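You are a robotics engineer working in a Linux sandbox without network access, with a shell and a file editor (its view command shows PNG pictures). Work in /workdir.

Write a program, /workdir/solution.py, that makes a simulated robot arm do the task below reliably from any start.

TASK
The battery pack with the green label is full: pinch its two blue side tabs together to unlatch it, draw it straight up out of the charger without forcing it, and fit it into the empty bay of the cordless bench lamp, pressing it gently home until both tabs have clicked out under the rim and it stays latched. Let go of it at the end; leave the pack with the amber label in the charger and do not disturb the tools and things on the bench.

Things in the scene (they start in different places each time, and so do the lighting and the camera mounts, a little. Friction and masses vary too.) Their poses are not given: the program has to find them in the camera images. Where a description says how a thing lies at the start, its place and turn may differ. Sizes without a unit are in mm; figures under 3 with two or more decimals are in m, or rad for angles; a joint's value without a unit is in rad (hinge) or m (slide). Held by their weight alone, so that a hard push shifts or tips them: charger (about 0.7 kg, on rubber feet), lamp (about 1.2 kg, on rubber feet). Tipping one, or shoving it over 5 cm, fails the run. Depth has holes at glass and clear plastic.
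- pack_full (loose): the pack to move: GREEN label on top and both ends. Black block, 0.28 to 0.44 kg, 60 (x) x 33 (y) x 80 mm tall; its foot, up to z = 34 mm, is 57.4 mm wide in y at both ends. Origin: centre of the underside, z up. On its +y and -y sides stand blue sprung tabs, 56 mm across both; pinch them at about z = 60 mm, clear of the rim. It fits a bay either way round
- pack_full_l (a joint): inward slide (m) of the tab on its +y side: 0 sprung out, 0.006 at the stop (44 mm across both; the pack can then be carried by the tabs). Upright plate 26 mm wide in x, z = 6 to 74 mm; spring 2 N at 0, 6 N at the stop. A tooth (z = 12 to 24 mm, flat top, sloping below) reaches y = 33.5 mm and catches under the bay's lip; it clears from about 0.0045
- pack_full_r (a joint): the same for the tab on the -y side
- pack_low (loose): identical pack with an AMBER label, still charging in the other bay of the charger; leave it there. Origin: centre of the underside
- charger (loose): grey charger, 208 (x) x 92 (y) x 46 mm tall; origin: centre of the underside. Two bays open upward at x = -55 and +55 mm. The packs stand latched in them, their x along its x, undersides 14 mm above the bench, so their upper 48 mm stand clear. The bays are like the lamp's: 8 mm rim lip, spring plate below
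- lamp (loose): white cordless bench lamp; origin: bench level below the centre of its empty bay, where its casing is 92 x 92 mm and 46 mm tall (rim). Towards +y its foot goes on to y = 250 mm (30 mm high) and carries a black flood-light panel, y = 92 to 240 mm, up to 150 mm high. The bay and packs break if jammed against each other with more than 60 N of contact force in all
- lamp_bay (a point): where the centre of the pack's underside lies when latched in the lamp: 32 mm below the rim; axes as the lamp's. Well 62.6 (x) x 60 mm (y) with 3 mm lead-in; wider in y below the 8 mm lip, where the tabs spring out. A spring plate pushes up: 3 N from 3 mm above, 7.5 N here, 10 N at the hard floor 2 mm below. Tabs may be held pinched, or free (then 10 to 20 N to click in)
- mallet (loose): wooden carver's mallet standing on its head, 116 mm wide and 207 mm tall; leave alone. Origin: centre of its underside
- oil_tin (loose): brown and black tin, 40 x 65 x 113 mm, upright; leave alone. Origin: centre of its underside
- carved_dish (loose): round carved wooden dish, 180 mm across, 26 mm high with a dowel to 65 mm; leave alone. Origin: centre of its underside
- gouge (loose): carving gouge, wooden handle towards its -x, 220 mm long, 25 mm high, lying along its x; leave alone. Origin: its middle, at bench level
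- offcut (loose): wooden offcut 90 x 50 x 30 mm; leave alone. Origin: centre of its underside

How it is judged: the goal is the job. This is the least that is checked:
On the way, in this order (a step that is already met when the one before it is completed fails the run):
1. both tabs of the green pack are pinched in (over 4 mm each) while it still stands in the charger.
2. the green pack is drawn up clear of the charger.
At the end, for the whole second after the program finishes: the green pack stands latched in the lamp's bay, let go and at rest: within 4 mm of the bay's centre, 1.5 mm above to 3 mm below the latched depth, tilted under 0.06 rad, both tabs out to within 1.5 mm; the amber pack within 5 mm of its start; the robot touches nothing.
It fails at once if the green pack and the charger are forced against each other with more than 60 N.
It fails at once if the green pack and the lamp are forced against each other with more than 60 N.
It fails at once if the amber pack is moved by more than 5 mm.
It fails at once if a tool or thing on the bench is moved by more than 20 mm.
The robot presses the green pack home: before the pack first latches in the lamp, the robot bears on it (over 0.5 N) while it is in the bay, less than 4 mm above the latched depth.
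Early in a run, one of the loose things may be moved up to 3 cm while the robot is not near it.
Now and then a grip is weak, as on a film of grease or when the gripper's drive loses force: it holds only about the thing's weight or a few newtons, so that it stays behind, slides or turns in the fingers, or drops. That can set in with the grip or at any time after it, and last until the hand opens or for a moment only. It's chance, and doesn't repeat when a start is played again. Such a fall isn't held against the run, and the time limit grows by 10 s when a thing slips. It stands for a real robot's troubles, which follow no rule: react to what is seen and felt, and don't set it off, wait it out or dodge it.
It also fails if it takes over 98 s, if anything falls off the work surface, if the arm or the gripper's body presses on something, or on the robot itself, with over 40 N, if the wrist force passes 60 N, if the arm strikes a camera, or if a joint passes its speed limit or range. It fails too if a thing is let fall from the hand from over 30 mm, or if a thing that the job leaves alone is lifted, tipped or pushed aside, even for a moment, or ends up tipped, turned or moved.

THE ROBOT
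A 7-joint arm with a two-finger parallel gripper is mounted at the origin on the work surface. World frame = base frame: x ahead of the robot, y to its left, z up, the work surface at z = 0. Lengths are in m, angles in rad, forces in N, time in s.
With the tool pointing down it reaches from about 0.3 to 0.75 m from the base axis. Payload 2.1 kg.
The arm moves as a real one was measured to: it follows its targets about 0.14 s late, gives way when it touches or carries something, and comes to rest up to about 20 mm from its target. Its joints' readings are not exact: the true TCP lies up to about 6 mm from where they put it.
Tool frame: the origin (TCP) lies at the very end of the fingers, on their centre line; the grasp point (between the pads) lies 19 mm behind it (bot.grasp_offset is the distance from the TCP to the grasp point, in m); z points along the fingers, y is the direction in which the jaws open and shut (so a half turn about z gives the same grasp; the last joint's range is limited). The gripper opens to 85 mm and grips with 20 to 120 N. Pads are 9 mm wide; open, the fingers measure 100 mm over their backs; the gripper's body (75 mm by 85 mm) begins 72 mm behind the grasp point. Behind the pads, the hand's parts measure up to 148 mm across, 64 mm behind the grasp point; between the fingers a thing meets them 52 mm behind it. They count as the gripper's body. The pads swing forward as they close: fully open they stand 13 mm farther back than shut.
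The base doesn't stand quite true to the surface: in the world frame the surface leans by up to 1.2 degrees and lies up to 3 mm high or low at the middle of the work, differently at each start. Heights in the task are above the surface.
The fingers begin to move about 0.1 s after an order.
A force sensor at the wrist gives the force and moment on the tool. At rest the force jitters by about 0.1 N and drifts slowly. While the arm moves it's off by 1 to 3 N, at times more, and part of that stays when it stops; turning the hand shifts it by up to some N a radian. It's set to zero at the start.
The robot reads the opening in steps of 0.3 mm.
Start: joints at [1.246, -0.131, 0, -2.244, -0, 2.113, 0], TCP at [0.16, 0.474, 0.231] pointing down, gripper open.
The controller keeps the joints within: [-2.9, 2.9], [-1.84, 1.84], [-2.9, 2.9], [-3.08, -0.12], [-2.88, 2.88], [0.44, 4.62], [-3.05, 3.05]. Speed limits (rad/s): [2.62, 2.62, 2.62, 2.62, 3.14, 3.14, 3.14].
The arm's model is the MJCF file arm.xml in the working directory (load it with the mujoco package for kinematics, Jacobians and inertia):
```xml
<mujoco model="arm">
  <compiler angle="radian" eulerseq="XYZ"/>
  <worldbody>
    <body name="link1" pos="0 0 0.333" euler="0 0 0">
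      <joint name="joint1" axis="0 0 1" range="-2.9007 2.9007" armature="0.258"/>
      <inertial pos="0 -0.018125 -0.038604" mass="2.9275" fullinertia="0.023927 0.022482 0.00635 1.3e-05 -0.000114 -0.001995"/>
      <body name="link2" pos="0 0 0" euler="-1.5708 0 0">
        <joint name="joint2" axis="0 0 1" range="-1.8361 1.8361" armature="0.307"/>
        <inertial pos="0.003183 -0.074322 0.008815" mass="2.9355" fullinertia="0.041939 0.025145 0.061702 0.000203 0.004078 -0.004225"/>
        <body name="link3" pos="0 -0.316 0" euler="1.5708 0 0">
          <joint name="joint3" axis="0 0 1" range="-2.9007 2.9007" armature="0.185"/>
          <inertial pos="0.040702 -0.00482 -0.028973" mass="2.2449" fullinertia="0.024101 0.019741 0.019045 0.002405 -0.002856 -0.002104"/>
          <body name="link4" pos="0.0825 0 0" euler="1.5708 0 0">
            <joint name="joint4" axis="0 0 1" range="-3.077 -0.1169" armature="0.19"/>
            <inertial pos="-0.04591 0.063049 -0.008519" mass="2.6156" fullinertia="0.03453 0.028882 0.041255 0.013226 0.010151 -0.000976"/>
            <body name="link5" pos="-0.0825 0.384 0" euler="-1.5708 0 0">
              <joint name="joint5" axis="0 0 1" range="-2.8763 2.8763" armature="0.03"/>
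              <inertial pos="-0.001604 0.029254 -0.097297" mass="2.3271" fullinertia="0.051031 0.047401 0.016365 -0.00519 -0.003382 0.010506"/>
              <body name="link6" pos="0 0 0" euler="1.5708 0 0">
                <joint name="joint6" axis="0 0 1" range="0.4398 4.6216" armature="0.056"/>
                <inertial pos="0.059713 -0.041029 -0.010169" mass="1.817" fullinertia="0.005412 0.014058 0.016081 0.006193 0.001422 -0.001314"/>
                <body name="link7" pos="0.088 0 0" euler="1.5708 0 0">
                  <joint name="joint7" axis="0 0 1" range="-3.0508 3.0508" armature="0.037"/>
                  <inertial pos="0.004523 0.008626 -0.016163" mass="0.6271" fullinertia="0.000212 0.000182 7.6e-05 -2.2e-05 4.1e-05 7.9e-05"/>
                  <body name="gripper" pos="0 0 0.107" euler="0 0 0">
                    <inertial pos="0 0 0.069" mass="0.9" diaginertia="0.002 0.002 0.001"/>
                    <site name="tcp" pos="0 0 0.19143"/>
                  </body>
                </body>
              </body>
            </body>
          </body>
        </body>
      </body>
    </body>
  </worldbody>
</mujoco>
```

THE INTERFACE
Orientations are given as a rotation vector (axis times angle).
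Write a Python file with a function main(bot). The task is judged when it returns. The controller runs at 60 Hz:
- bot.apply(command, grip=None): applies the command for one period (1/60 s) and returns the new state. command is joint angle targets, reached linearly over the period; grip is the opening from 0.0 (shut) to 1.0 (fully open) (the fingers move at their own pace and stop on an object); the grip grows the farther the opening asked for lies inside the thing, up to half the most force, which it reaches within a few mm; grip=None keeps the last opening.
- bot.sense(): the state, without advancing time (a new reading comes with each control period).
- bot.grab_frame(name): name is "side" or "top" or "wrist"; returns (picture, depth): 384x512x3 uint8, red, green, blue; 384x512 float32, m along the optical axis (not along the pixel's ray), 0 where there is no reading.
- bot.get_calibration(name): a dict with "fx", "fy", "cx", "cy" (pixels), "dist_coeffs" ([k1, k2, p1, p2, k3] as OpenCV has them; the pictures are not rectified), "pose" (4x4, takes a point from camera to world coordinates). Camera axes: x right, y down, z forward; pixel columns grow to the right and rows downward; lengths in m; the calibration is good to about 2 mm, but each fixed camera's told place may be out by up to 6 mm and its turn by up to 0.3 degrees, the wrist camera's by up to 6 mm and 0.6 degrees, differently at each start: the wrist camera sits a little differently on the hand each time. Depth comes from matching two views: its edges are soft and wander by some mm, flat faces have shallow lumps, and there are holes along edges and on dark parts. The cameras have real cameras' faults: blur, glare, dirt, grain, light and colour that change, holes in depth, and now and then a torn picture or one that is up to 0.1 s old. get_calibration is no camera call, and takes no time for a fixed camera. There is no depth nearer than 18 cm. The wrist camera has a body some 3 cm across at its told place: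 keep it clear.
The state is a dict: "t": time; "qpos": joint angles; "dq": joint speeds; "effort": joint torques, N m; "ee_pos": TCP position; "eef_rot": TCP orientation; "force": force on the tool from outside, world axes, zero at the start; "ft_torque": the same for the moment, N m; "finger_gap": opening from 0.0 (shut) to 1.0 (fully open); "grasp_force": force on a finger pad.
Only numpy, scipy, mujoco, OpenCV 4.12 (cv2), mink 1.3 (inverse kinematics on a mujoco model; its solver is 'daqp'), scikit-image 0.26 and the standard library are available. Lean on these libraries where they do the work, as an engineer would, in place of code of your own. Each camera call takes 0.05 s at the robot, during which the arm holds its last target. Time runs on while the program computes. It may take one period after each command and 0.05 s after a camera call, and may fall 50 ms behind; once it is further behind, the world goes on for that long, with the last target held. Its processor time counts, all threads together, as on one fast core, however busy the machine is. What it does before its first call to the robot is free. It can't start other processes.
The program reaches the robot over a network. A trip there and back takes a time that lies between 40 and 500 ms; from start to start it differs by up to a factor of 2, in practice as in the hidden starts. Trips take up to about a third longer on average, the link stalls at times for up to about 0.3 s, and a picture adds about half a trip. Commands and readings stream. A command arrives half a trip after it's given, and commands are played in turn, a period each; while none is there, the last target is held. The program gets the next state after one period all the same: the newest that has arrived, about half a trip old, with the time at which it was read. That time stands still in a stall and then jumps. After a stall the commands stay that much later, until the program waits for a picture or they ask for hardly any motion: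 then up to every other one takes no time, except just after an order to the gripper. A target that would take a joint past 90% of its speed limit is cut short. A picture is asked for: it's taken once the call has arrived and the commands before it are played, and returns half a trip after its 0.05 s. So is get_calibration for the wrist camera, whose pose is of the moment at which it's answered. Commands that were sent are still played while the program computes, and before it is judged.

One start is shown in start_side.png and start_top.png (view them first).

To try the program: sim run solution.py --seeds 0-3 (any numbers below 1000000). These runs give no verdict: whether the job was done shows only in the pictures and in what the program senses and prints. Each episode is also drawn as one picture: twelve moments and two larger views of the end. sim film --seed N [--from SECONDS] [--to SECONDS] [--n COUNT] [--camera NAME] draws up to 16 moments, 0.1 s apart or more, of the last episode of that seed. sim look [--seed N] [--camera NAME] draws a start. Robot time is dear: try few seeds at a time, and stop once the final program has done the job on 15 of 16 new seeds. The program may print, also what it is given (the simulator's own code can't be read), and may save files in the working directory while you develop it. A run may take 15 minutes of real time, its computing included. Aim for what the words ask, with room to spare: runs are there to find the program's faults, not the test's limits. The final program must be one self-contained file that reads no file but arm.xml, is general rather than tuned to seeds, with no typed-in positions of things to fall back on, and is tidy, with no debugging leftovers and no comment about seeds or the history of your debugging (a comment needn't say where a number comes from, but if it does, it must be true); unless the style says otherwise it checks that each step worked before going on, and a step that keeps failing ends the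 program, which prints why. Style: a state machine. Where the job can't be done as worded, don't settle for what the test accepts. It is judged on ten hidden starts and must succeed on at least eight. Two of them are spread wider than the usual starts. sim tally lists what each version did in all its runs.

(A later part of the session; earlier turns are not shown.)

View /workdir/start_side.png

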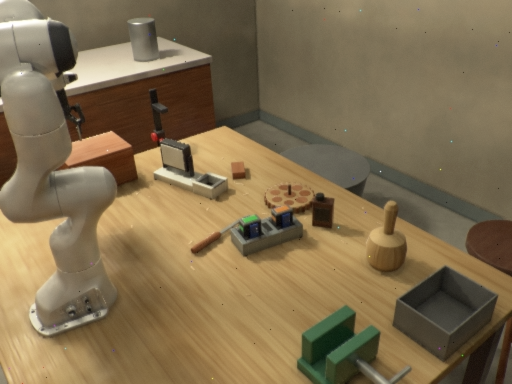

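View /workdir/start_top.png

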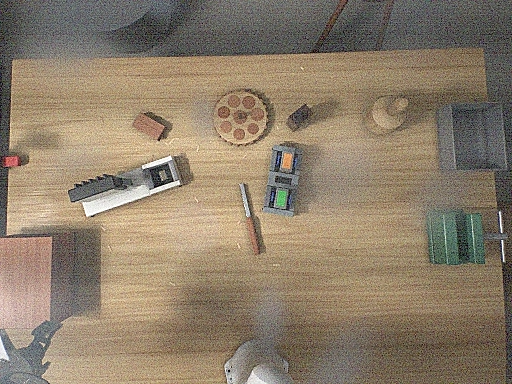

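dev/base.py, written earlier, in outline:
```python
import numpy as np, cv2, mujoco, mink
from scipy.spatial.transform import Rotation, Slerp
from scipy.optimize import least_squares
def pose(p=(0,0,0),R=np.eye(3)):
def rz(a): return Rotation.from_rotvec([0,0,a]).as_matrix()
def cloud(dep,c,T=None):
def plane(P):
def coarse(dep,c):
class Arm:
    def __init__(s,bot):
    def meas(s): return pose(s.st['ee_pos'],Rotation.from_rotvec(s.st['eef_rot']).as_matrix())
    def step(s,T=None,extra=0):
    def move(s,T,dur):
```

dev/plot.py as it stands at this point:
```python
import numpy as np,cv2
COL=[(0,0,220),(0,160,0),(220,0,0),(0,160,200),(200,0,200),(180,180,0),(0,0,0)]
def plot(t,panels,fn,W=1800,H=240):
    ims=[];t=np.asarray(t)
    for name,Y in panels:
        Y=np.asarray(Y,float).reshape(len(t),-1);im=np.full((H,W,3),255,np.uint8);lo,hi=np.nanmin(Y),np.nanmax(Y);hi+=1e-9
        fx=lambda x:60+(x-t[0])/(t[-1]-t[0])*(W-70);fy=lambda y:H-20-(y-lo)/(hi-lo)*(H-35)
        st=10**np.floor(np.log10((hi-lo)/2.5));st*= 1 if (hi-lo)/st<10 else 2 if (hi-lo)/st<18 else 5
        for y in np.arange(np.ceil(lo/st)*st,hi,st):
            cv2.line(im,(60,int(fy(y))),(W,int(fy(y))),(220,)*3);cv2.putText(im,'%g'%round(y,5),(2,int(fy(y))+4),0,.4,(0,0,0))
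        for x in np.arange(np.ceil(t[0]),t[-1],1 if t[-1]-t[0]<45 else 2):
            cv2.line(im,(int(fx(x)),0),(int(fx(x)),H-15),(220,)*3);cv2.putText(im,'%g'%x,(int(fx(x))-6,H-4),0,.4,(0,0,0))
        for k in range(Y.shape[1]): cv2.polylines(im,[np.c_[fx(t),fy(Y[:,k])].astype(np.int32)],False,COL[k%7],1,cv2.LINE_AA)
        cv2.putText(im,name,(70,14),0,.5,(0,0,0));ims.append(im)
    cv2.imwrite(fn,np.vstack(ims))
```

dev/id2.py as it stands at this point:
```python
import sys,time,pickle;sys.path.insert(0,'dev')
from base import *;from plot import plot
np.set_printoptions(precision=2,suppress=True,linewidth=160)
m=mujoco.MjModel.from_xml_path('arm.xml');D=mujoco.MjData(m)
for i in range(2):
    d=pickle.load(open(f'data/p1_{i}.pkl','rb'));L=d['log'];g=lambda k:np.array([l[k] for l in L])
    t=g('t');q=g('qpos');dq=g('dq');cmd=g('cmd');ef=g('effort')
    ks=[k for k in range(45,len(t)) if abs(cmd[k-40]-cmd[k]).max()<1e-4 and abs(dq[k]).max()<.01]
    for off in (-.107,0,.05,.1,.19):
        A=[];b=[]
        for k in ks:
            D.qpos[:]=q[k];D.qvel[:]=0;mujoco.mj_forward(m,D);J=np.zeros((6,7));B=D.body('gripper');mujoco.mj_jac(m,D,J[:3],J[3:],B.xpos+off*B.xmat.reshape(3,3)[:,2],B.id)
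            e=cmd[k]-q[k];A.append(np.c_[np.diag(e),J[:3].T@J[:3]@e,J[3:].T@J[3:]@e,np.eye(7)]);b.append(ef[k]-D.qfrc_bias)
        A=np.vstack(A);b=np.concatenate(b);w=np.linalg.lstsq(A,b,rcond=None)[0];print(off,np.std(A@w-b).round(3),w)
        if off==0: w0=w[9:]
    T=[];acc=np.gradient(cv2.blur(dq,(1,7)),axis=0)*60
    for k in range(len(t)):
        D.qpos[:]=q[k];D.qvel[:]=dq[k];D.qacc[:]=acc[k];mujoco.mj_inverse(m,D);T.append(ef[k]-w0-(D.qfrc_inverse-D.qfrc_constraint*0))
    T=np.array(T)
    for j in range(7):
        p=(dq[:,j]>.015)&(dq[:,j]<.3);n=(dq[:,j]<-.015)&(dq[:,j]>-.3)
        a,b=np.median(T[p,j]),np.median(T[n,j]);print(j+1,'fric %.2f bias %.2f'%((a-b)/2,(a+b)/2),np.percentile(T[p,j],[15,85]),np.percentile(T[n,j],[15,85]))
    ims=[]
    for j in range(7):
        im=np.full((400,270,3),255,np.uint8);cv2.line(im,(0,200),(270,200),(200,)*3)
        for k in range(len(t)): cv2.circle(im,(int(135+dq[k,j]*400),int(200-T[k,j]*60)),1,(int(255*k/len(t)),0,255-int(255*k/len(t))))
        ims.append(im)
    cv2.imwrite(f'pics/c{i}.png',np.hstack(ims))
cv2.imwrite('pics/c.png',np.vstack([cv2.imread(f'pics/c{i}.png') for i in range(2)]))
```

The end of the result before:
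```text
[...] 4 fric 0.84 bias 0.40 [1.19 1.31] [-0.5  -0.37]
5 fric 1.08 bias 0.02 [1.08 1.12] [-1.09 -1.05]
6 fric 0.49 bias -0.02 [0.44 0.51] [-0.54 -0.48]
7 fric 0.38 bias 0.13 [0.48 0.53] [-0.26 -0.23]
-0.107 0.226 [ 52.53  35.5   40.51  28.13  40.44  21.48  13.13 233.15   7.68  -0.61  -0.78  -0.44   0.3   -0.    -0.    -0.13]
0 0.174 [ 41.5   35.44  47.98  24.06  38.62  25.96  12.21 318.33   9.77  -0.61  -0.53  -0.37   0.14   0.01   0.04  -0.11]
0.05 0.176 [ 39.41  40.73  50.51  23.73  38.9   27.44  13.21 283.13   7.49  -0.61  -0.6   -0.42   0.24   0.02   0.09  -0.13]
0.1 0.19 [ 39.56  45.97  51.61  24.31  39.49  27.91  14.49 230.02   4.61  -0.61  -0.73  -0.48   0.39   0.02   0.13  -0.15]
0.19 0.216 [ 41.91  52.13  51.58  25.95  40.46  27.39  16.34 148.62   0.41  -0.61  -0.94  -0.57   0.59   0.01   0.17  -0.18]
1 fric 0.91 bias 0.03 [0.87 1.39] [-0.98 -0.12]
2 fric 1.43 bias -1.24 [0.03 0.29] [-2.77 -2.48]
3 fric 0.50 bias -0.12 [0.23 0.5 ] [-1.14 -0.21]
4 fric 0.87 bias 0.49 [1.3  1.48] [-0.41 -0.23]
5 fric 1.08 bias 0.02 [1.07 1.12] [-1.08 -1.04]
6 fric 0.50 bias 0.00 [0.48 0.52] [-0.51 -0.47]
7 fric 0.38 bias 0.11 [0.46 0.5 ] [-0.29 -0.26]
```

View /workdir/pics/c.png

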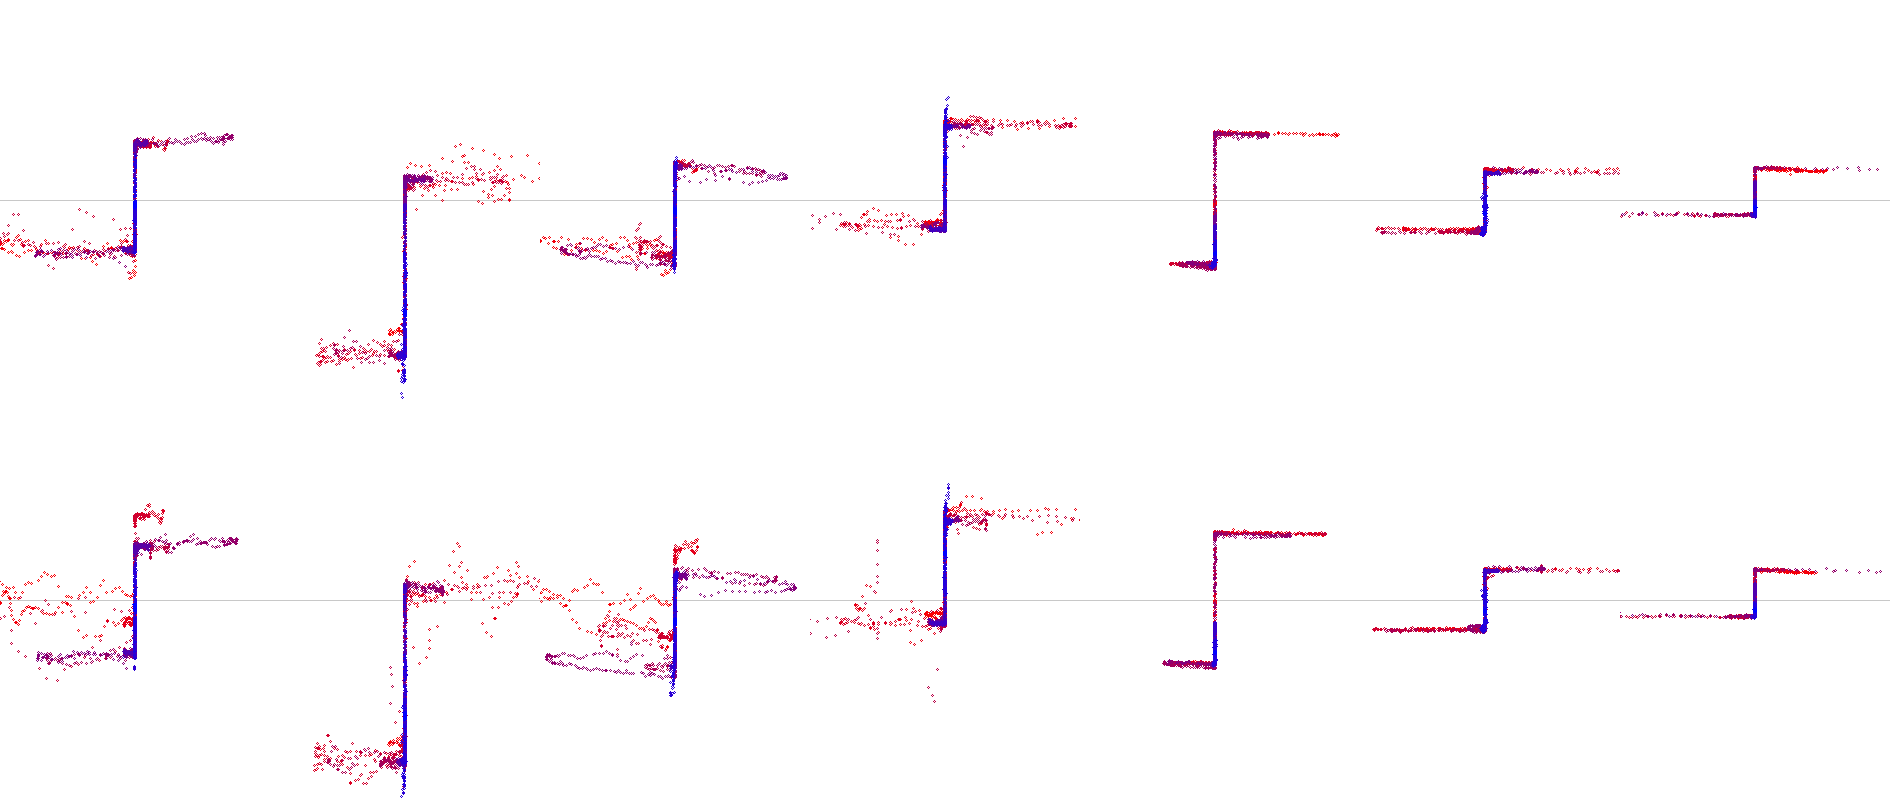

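```bash
cd /workdir; cat > dev/id3.py <<'E'
import sys,time,pickle;sys.path.insert(0,'dev')
from base import *;from plot import plot
np.set_printoptions(precision=2,suppress=True,linewidth=160)
m=mujoco.MjModel.from_xml_path('arm.xml');D=mujoco.MjData(m)
Kq=np.diag([40,30,50,25,35,25,10.]);Kx=np.diag([400,400,400,15,15,15.]);Dq=np.diag([4,6,5,5,3,2,1.]);Dx=np.diag([37,37,37,2,2,2.])
def jac(q,off=0):
    D.qpos[:]=q;D.qvel[:]=0;mujoco.mj_forward(m,D);J=np.zeros((6,7));B=D.body('gripper');mujoco.mj_jac(m,D,J[:3],J[3:],B.xpos+off*B.xmat.reshape(3,3)[:,2],B.id);return J
for i in range(2):
    d=pickle.load(open(f'data/p1_{i}.pkl','rb'));L=d['log'];g=lambda k:np.array([l[k] for l in L])
    t=g('t');q=g('qpos');dq=g('dq');cmd=g('cmd');ef=g('effort')
    ks=[k for k in range(45,len(t)) if abs(cmd[k-40]-cmd[k]).max()<1e-4 and abs(dq[k]).max()<.01]
    for off in (-.03,0,.03):
        A=[];b=[]
        for k in ks:
            if k<d['n0']-20: continue
            J=jac(q[k],off)
            e=cmd[k]-q[k];A.append(np.c_[np.diag(e),J[:3].T@J[:3]@e,J[3:].T@J[3:]@e,np.eye(7)]);b.append(ef[k]-D.qfrc_bias)
        A=np.vstack(A);b=np.concatenate(b);w=np.linalg.lstsq(A,b,rcond=None)[0];print(off,np.std(A@w-b).round(3),w)
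    last=-99
    for k in ks:
        if k-last>30:
            J=jac(q[k]);tc=(Kq+J.T@Kx@J)@(cmd[k]-q[k]);print('%.1f'%t[k],tc,ef[k]-D.qfrc_bias-tc)
        last=k
E
python dev/id3.py
```

```text
-0.03 0.207 [ 38.82  50.01  39.19  20.18  37.58  40.04  30.46 215.4  -28.53   0.54  -0.08   0.43   0.68  -0.41   0.21  -0.56]
0 0.207 [ 38.59  51.44  40.19  19.34  37.66  40.41  30.62 215.7  -28.86   0.56  -0.07   0.45   0.69  -0.4    0.23  -0.57]
0.03 0.207 [ 38.35  53.02  41.41  18.59  37.7   40.73  30.95 214.4  -29.52   0.58  -0.06   0.46   0.71  -0.4    0.25  -0.57]
4.0 [-0.14 -0.35 -0.49  1.72  1.15 -0.43  0.47] [-0.21  0.28 -0.01 -0.01 -0.01  0.03 -0.09]
6.7 [-0.45 -1.95  0.45  0.88  1.14  0.56 -0.31] [-0.14  0.08  0.08  0.19  0.01  0.02 -0.05]
9.5 [ 1.17 -2.42 -0.34 -0.22 -0.91  0.55  0.24] [-0.19  0.01  0.    0.34  0.01  0.05 -0.08]
14.2 [-0.15 -0.21  0.07  1.63  1.11 -0.48 -0.32] [ 0.07  0.27  0.24  0.03  0.01  0.04 -0.07]
16.9 [ 0.98 -2.12  0.46  0.22  1.12  0.52 -0.31] [ 0.12  0.13  0.26  0.19  0.01  0.01 -0.07]
22.9 [-0.78 -2.91  0.57  1.46 -1.14  0.02 -0.35] [ 0.1   0.22  0.18  0.16  0.03  0.04 -0.04]
27.0 [ 0.94  0.07 -1.15  0.29  1.14 -0.4   0.49] [ 0.17  0.17  0.3   0.15 -0.01  0.02 -0.08]
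30.3 [-0.72 -0.35  0.5  -0.06 -1.08  0.5  -0.34] [ 0.09  0.14  0.21  0.17  0.02  0.04 -0.06]
32.7 [-0.79 -0.04  0.49  1.53 -0.25  0.01 -0.24] [ 0.14  0.17  0.25  0.15  0.01  0.01 -0.07]
35.0 [-0.63 -2.64 -0.79 -0.21 -0.96  0.45 -0.26] [ 0.15  0.13  0.26  0.22  0.    0.04 -0.07]
37.3 [ 0.92 -2.84  0.46 -0.24 -1.05  0.5   0.21] [ 0.14  0.11  0.23  0.21 -0.    0.04 -0.08]
39.6 [-0.72 -2.47 -0.88  0.22 -0.99  0.49 -0.26] [ 0.15  0.13  0.24  0.21  0.    0.04 -0.09]
41.9 [-0.19 -0.4   0.5  -0.21 -0.42  0.5  -0.32] [ 0.13  0.13  0.24  0.2   0.    0.03 -0.06]
44.2 [-0.08 -2.73 -0.4   1.4  -0.96 -0.11 -0.22] [ 0.13  0.12  0.24  0.2  -0.01  0.03 -0.06]
45.1 [ 0.55 -1.69  0.54  0.7  -1.09 -0.49 -0.31] [-0.73 -0.87 -0.62  0.96  0.25  0.35 -0.05]
48.1 [-0.05 -2.14 -0.24  0.92 -0.87 -0.17 -0.2 ] [ 0.13  0.13  0.24  0.19  0.01  0.04 -0.05]
-0.03 0.188 [ 31.83  40.47  58.1   23.68  32.81  30.21  20.51 275.08  -2.23  -0.56  -0.54  -0.42   0.25  -0.23   0.07  -0.25]
0 0.186 [ 32.33  42.2   57.63  22.57  32.54  31.03  20.88 278.13  -2.84  -0.53  -0.52  -0.4    0.27  -0.23   0.1   -0.25]
0.03 0.185 [ 32.76  44.05  57.36  21.55  32.24  31.79  21.51 279.51  -3.85  -0.49  -0.5   -0.36   0.29  -0.23   0.12  -0.26]
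3.9 [-0.16 -0.3  -0.44  1.72  1.15 -0.43  0.47] [-0.48 -0.34 -0.31 -0.17 -0.04 -0.01 -0.09]
6.7 [-0.48 -1.91  0.51  0.89  1.14  0.56 -0.31] [-0.41 -0.35 -0.21 -0.11 -0.   -0.03 -0.07]
9.5 [ 1.19 -2.34 -0.17 -0.24 -1.04  0.55  0.25] [-0.46 -0.46 -0.27  0.03 -0.    0.   -0.07]
14.3 [-0.26 -0.39  0.1   1.64  1.12 -0.46 -0.26] [-0.75 -0.18 -0.3  -0.22 -0.02  0.02 -0.06]
18.2 [ 0.9  -2.75  0.01 -0.25  1.07  0.45 -0.31] [-0.63 -0.3  -0.28 -0.04  0.    0.01 -0.1 ]
23.3 [-0.84 -2.94  0.45  1.47 -1.12  0.35 -0.34] [-0.66 -0.27 -0.37 -0.01 -0.    0.03 -0.07]
27.5 [ 0.88  0.03 -1.36  0.67  1.13 -0.39  0.49] [-0.59 -0.36 -0.25 -0.09 -0.04 -0.   -0.11]
30.9 [-0.75 -2.33  0.34  0.01 -1.06  0.51 -0.34] [-0.65 -0.33 -0.34 -0.04 -0.01  0.   -0.04]
33.3 [-0.83  0.01  0.37  1.54 -0.5  -0.03 -0.16] [-0.67 -0.36 -0.33 -0.08 -0.01  0.01 -0.06]
35.6 [-0.63 -2.67 -1.18 -0.2  -1.05  0.51 -0.25] [-0.63 -0.34 -0.29 -0.05 -0.    0.   -0.08]
37.8 [ 0.86 -2.87 -0.23 -0.23 -1.05  0.51  0.22] [-0.62 -0.34 -0.29 -0.02 -0.    0.01 -0.07]
40.1 [-0.77 -2.25 -1.    0.48 -0.92  0.46 -0.25] [-0.65 -0.31 -0.31 -0.04 -0.    0.03 -0.06]
42.4 [-0.37 -0.08  0.34 -0.19 -0.38  0.52 -0.32] [-0.64 -0.31 -0.32 -0.05 -0.02  0.01 -0.07]
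44.8 [-0.44 -2.84 -0.98  1.46 -0.88 -0.03 -0.2 ] [-0.63 -0.24 -0.32 -0.07 -0.    0.02 -0.07]
45.6 [ 0.31 -1.8   0.13  0.84 -1.03 -0.41 -0.31] [-1.9  -1.79 -2.1   0.73  0.31  0.61  0.13]
48.6 [-0.1  -2.14 -0.42  0.96 -0.86 -0.15 -0.21] [-0.62 -0.33 -0.31 -0.04  0.    0.01 -0.09]
```

```bash
cd /workdir; cat > dev/v4.py <<'E'
import sys,time,pickle;sys.path.insert(0,'dev')
from base import *
rows=[]
for i in range(2):
    d=pickle.load(open(f'data/p1_{i}.pkl','rb'));t=[]
    for k,(r0,c0) in ((1,(120,190)),(4,(85,195))):
        tag,im,dep,c,st=d['shots'][k]
        P=cloud(dep,c);h=cv2.applyColorMap(np.clip((P[...,2]+.02)/.14*255,0,255).astype(np.uint8),cv2.COLORMAP_TURBO);h[dep==0]=0
        g=(255*(im[...,::-1]/im.max())**.5).astype(np.uint8)
        z=lambda a:cv2.resize(a[r0:r0+125,c0:c0+125],None,fx=4,fy=4,interpolation=cv2.INTER_NEAREST)
        G=cv2.resize(g[r0:r0+125,c0:c0+125],None,fx=4,fy=4,interpolation=cv2.INTER_CUBIC)
        H=z(h);H[cv2.Canny(G,25,50)>0]=255
        t+=[G,H]
    rows.append(np.hstack(t))
cv2.imwrite('pics/a.png',np.vstack(rows))
E
python dev/v4.py
```

View /workdir/pics/a.png

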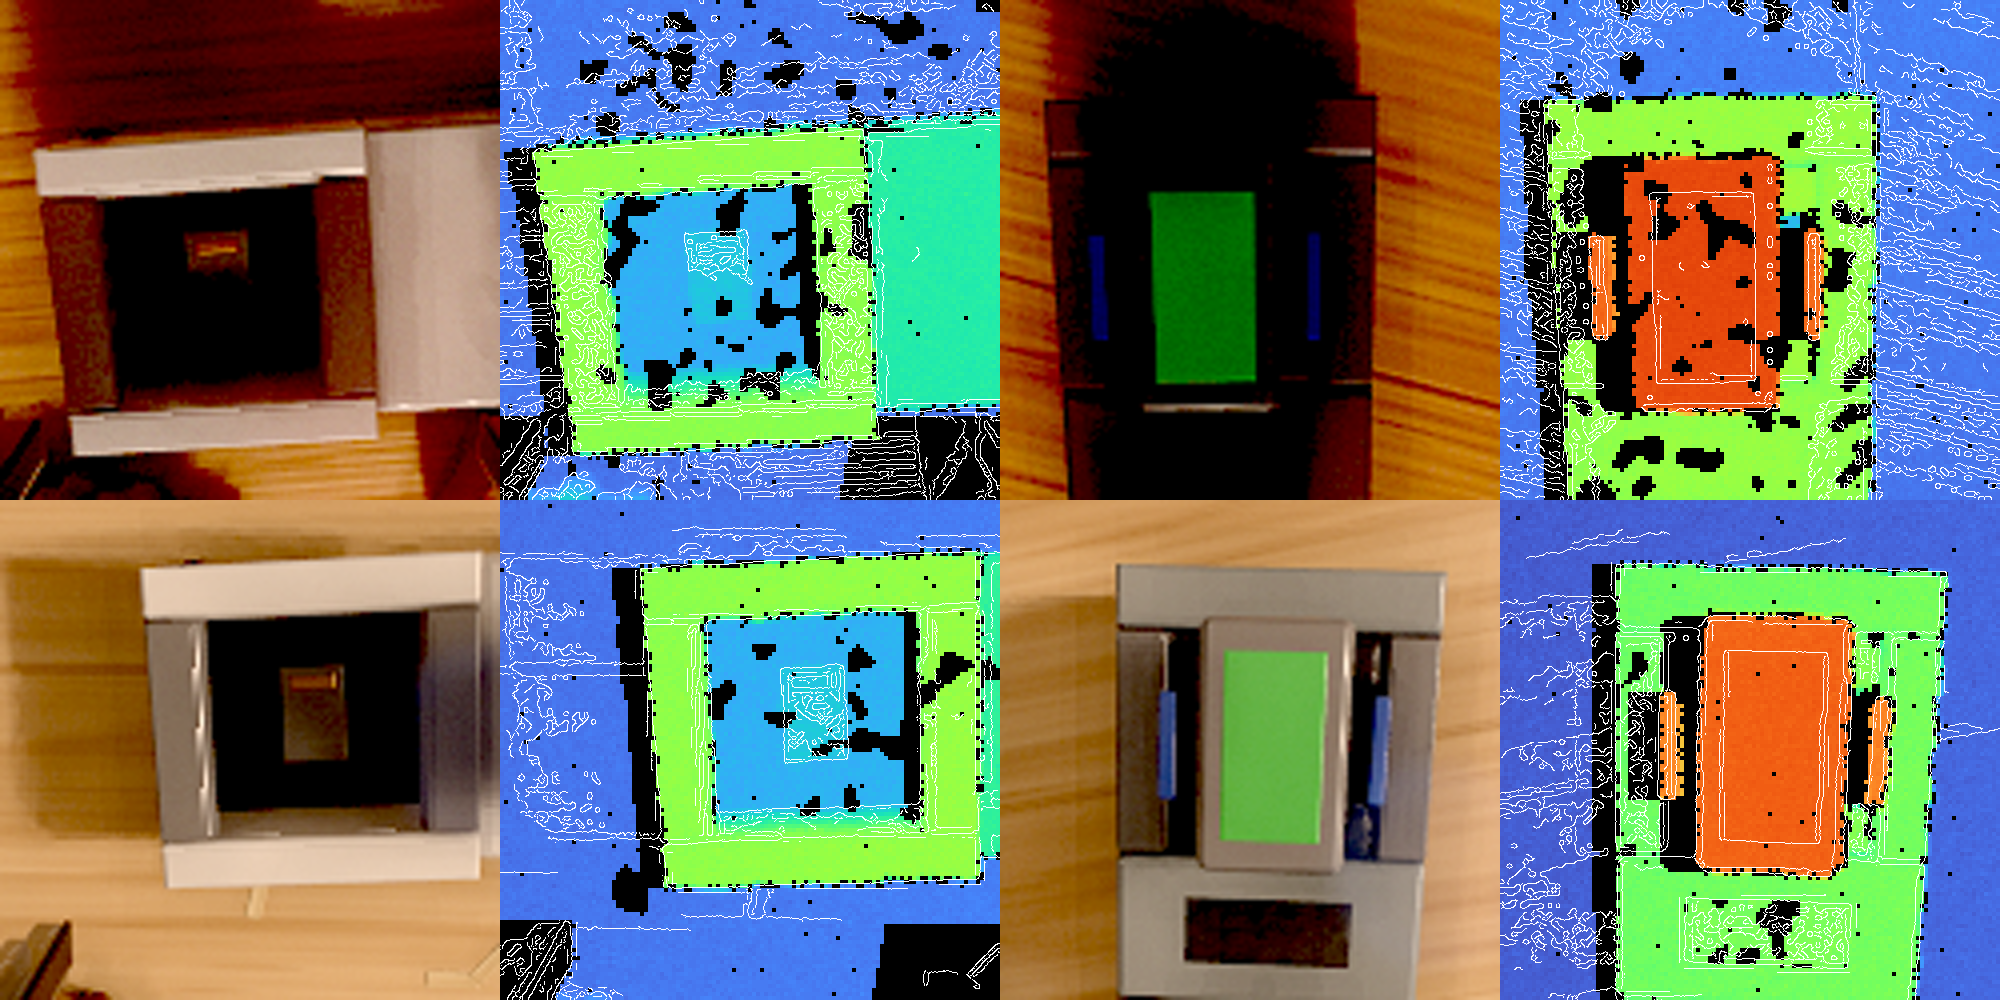

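```bash
cd /workdir; cat > dev/a_head.py <<'E'
"""Move the green battery pack from the charger into the bench lamp.

The top camera finds the charger and the lamp, the wrist camera's depth picture
pins them down, and a state machine (class Job) does the work. The arm is soft
and its joints stick, so class Arm adds the torques that make it follow closely.
"""
from collections import Counter, deque

import cv2
import mink
import mujoco
import numpy as np
from scipy.optimize import least_squares
from scipy.spatial.transform import Rotation, Slerp

cv2.setNumThreads(1)

DT = 1 / 60
FULL_OPENING = 0.085

# The things, in m.
RIM = 0.046
BAY_DEPTH = 0.032
SEAT = RIM - BAY_DEPTH
CHARGER_BAYS = (-0.055, 0.055)
PACK_LENGTH, PACK_WIDTH, PACK_FOOT, PACK_HEIGHT = 0.060, 0.033, 0.0574, 0.080
TABS_OUT, TABS_IN = 0.056, 0.044
PACK_WEIGHT_RANGE = (2.7, 4.4)


class StepFailed(Exception):
    """A step did not work; `then` is the state that deals with it (None: the same again)."""

    def __init__(self, why, then=None):
        super().__init__(why)
        self.then = then


# ---------------------------------------------------------------- geometry

def pose(position=(0, 0, 0), rotation=np.eye(3)):
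    matrix = np.eye(4)
    matrix[:3, :3], matrix[:3, 3] = rotation, position
    return matrix


def shift(x=0.0, y=0.0, z=0.0):
    return pose((x, y, z))


def turn(axis, angle):
    return pose(rotation=Rotation.from_euler(axis, angle).as_matrix())


def transform(matrix, points):
    return points @ matrix[:3, :3].T + matrix[:3, 3]


def yaw_of(matrix):
    return np.arctan2(matrix[1, 0], matrix[0, 0])


def wrap(angle):
    return (angle + np.pi) % (2 * np.pi) - np.pi


def bearing(matrix):
    """Angle between a frame's x axis and the direction away from the robot's base."""
    return wrap(yaw_of(matrix) - np.arctan2(matrix[1, 3], matrix[0, 3]))


def facing_out(frame):
    """The frame or its half turn, whichever keeps the last joint nearer mid-range."""
    return frame if abs(bearing(frame)) <= np.pi / 2 else frame @ turn("z", np.pi)


def at_height(matrix, z):
    return shift(z=z - matrix[2, 3]) @ matrix


def blend(start, goal):
    """A function that gives the pose at a fraction of the straight way from start to goal."""
    slerp = Slerp([0, 1], Rotation.from_matrix([start[:3, :3], goal[:3, :3]]))
    return lambda u: pose((1 - u) * start[:3, 3] + u * goal[:3, 3], slerp(u).as_matrix())


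def difference(a, b):
    """Distance and angle between two poses."""
    return (np.linalg.norm(a[:3, 3] - b[:3, 3]),
            Rotation.from_matrix(a[:3, :3].T @ b[:3, :3]).magnitude())


DOWN = turn("x", np.pi)


E
cat > dev/b_arm.py <<'E'
# ---------------------------------------------------------------- the arm

class Arm:
    """Cartesian moves on top of the robot's joint impedance controller.

    The robot makes the torque K (target - q) - D dq, so offsetting the target by
    K^-1 tau adds a torque tau. That cancels lag, friction and load, and presses.
    """

    # Gains, friction and bias agree with logged torques and tracking errors of this arm.
    JOINT_K = np.diag([40.0, 30, 50, 25, 35, 25, 10])
    JOINT_D = np.diag([4.0, 6, 5, 5, 3, 2, 1])
    FLANGE_K = np.diag([400.0, 400, 400, 15, 15, 15])
    FLANGE_D = np.diag([37.0, 37, 37, 2, 2, 2])
    FRICTION = np.array([0.86, 1.43, 0.82, 0.87, 1.09, 0.48, 0.39])
    BIAS = np.array([0.08, -1.35, -0.33, 0.63, 0.03, 0.04, 0.08])
    FRICTION_SHARE = 0.93  # under 1, so that late readings cannot make the arm hunt
    LAG = 24               # periods from a command to the reading that shows it

    def __init__(self, bot):
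        self.bot = bot
        self.model = mujoco.MjModel.from_xml_path("arm.xml")
        self.ik = mink.Configuration(self.model)
        self.reach = mink.FrameTask("tcp", "site", 1.0, 1.0, lm_damping=1e-3)
        elbow_up = mink.PostureTask(self.model, [0, 0, 0.03, 0, 0, 0, 0])
        elbow_up.set_target(np.zeros(7))
        self.tasks = [self.reach, elbow_up]
        self.limits = [mink.ConfigurationLimit(self.model, min_distance_from_limits=0.08),
                       mink.VelocityLimit(self.model, {f"joint{i}": 1.9 for i in range(1, 8)})]
        self.state = bot.sense()
        self.ik.update(self.state["qpos"])
        self.target = self.pose
        self.history = deque([self.ik.q] * self.LAG, self.LAG)
        self.forces = deque([self.state["force"]], 12)
        self.force_zero = np.zeros(3)
        self.speed = np.zeros(7)
        self.sliding = np.zeros(7)
        self.trim = np.zeros(7)
        self.opening = FULL_OPENING
        self.lift = 0.0  # upward force the hand is to exert

    @property
    def pose(self):
        return pose(self.state["ee_pos"], Rotation.from_rotvec(self.state["eef_rot"]).as_matrix())

    @property
    def force(self):
        return np.mean(self.forces, axis=0) - self.force_zero

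    @property
    def gap(self):
        return self.state["finger_gap"] * FULL_OPENING

    def tare(self):
        self.force_zero = np.mean(self.forces, axis=0)

    def step(self, target=None, yielding=False, trimming=False):
        """One control period. A yielding arm does not fight what deflects it."""
        before = self.ik.q
        if target is not None:
            self.target = target
        self.reach.set_target(mink.SE3.from_matrix(self.target))
        speed = mink.solve_ik(self.ik, self.tasks, DT, "daqp", 1e-5, limits=self.limits)
        self.ik.integrate_inplace(speed, DT)
        q, data = self.ik.q, self.ik.data

        flange, tip = np.zeros((6, 7)), np.zeros((3, 7))
        mujoco.mj_jacBody(self.model, data, flange[:3], flange[3:], self.model.body("gripper").id)
        mujoco.mj_jacSite(self.model, data, tip, None, self.model.site("tcp").id)
        stiffness = self.JOINT_K + flange.T @ self.FLANGE_K @ flange
        damping = self.JOINT_D + flange.T @ self.FLANGE_D @ flange
        inertial = np.zeros(7)
        mujoco.mj_crb(self.model, data)
        mujoco.mj_mulM(self.model, data, inertial, np.clip((speed - self.speed) / DT, -3, 3))
        self.speed = speed

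        pull = stiffness @ (self.history[0] - self.state["qpos"])
        direction = speed / 0.004
        if not yielding:
            direction = direction + np.clip(pull / (0.08 * self.FRICTION), -2, 2)
        self.sliding += 0.35 * (np.clip(direction, -1, 1) - self.sliding)
        if trimming and np.abs(self.history[0] - q).max() < 0.003:
            self.trim = np.clip(self.trim + 1.0 * DT * pull, -0.7, 0.7)
        torque = (damping @ speed + inertial + self.BIAS + self.trim + tip[2] * self.lift
                  + self.FRICTION_SHARE * self.FRICTION * self.sliding)
        command = q + np.linalg.solve(stiffness, torque)
        self.history.append(before)
        self.state = self.bot.apply(command, self.opening / FULL_OPENING)
        self.forces.append(self.state["force"])

    def wait(self, seconds, yielding=False):
        for _ in range(round(seconds / DT)):
            self.step(yielding=yielding)

    def move(self, goal, speed=0.25, yielding=False, stop=None):
        """Go straight to goal at a mean speed; False if stop() ended the move early."""
        distance, angle = difference(self.target, goal)
        steps = int(max(distance / speed, angle / 0.9, 2.4 * np.sqrt(distance), 0.3) / DT)
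        way = blend(self.target, goal)
        for u in np.linspace(0, 1, steps + 1)[1:]:
            self.step(way(u - np.sin(2 * np.pi * u) / (2 * np.pi)), yielding)
            if stop is not None and stop():
                return False
        return True

    def settle(self, tolerance=0.0008, timeout=2.5):
        """Wait until the hand rests on its target; returns the distance left."""
        calm = 0
        for tick in range(round(timeout / DT)):
            self.step(trimming=True)
            distance, angle = difference(self.pose, self.target)
            at_rest = np.abs(self.state["dq"]).max() < 0.012
            calm = calm + 1 if at_rest and distance < tolerance and angle < 8 * tolerance else 0
            if calm >= 6 and tick >= self.LAG:
                break
        return distance


E
cat > dev/fake.py <<'E'
import numpy as np,mujoco
from collections import deque
from scipy.spatial.transform import Rotation
class Fake:
    def __init__(s,seed=0,half=11):
        r=np.random.default_rng(seed);s.m=m=mujoco.MjModel.from_xml_path('arm.xml');m.opt.timestep=1/960;m.opt.gravity[:]=0
        m.dof_frictionloss[:]=np.array([0.88, 1.43, 0.82, 0.87, 1.09, 0.48, 0.39])*r.uniform(.92,1.08,7);m.dof_solimp[:,:2]=.999;m.dof_solref[:,0]=.004
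        s.b=np.array([0.08, -1.35, -0.33, 0.63, 0.03, 0.04, 0.08])+r.normal(size=7)*[.1,.2,.1,.1,.02,.02,.02]
        s.d=mujoco.MjData(m);s.d.qpos[:]=[1.246,-.131,0,-2.244,0,2.113,0];mujoco.mj_forward(m,s.d);s.last=s.d.qpos.copy()
        s.cq=deque([s.last]*half);s.sq=deque([s.read()]*half);s.log=[]
    def read(s):
        d=s.d;return dict(t=d.time,qpos=d.qpos.copy(),dq=d.qvel.copy(),ee_pos=d.site_xpos[0].copy(),eef_rot=Rotation.from_matrix(d.site_xmat[0].reshape(3,3)).as_rotvec(),force=np.zeros(3),finger_gap=1.,grasp_force=0)
    def sense(s): return s.sq[0]
    def apply(s,c,g=None):
        s.cq.append(np.array(c));c=s.cq.popleft();m,d=s.m,s.d;J=np.zeros((6,7));mujoco.mj_jacBody(m,d,J[:3],J[3:],m.body('gripper').id)
        K=np.diag([40,30,50,25,35,25,10.])+J.T@np.diag([400,400,400,15,15,15.])@J;D=np.diag([4,6,5,5,3,2,1.])+J.T@np.diag([37,37,37,2,2,2.])@J
        for k in range(16):
            d.qfrc_applied[:]=K@(s.last+(c-s.last)*(k+1)/16-d.qpos)-D@d.qvel-s.b;mujoco.mj_step(m,d)
        s.last=c;s.sq.append(s.read());return s.sq.popleft()
E
cat > dev/t_arm.py <<'E'
import sys,time;sys.path.insert(0,'dev')
exec(open('dev/a_head.py').read()+open('dev/b_arm.py').read())
from fake import Fake;from plot import plot
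for seed,half in ((0,11),(1,7),(2,15)):
    b=Fake(seed,half);a=Arm(b);L=[];st=a.step;cpu=[]
    def step(*x,**k):
        st(*x,**k);L.append((a.target,a.pose))
    a.step=step
    P=lambda x,y,z,w:shift(x,y,z)@turn('z',w)@DOWN
    for T,sp,y in ((P(.62,.17,.14,.1),.25,0),(P(.62,-.2,.17,1.3),.25,0),(P(.66,-.2,.15,-.2),.25,0),(P(.62,-.2,.11,-.2),.2,0),(P(.62,-.2,.056,-.2),.04,0),(P(.62,-.2,.12,-.2),.04,1),(P(.58,.17,.12,.1),.2,0),(P(.58,.17,.056,.1),.025,1)):
        a.move(T,sp,yielding=y);n=len(L);e=a.settle();print('%.1f mm %.1f mrad %.2fs'%(e*1e3,difference(a.pose,a.target)[1]*1e3,(len(L)-n)/60),end=' | ')
    print()
    k=2*half;A=np.array([l[0] for l in L])[:-k];B=np.array([l[1] for l in L])[k:]
    if seed==0: pn=[]
    n=1000
    plot(np.arange(len(A))/60,[('err',np.clip((B-A)[:,:3,3]*1e3,-6,6)),('rot',np.clip(Rotation.from_matrix(B[:,:3,:3]@A[:,:3,:3].transpose(0,2,1)).as_rotvec()*1e3,-20,20)),('z',A[:,2,3])],f'pics/c{seed}.png',H=170)
cv2.imwrite('pics/c.png',np.vstack([cv2.imread(f'pics/c{i}.png') for i in range(3)]))
b.apply=lambda c,g:a.state;t=time.process_time();a.move(P(.6,-.2,.2,0));print((time.process_time()-t)/90)
E
python dev/t_arm.py
```

View /workdir/pics/c.png

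```text
0.6 mm 0.8 mrad 1.48s | 0.6 mm 2.0 mrad 1.53s | 0.7 mm 2.4 mrad 1.42s | 0.4 mm 2.5 mrad 0.73s | 0.6 mm 2.7 mrad 0.87s | 0.7 mm 2.8 mrad 0.42s | 0.6 mm 2.3 mrad 0.97s | 0.6 mm 2.5 mrad 0.42s | 
0.6 mm 1.1 mrad 1.22s | 0.6 mm 1.7 mrad 1.38s | 0.7 mm 0.4 mrad 1.40s | 0.7 mm 1.8 mrad 1.00s | 0.6 mm 1.5 mrad 0.80s | 0.7 mm 1.2 mrad 0.93s | 0.6 mm 2.0 mrad 1.17s | 0.7 mm 1.1 mrad 0.60s | 
0.3 mm 1.5 mrad 0.50s | 1.2 mm 4.6 mrad 2.50s | 0.7 mm 0.6 mrad 1.82s | 0.9 mm 1.5 mrad 2.50s | 0.7 mm 2.5 mrad 1.10s | 0.8 mm 1.8 mrad 0.50s | 0.4 mm 1.2 mrad 0.50s | 0.5 mm 1.8 mrad 0.42s | 
0.000673349433333333
```

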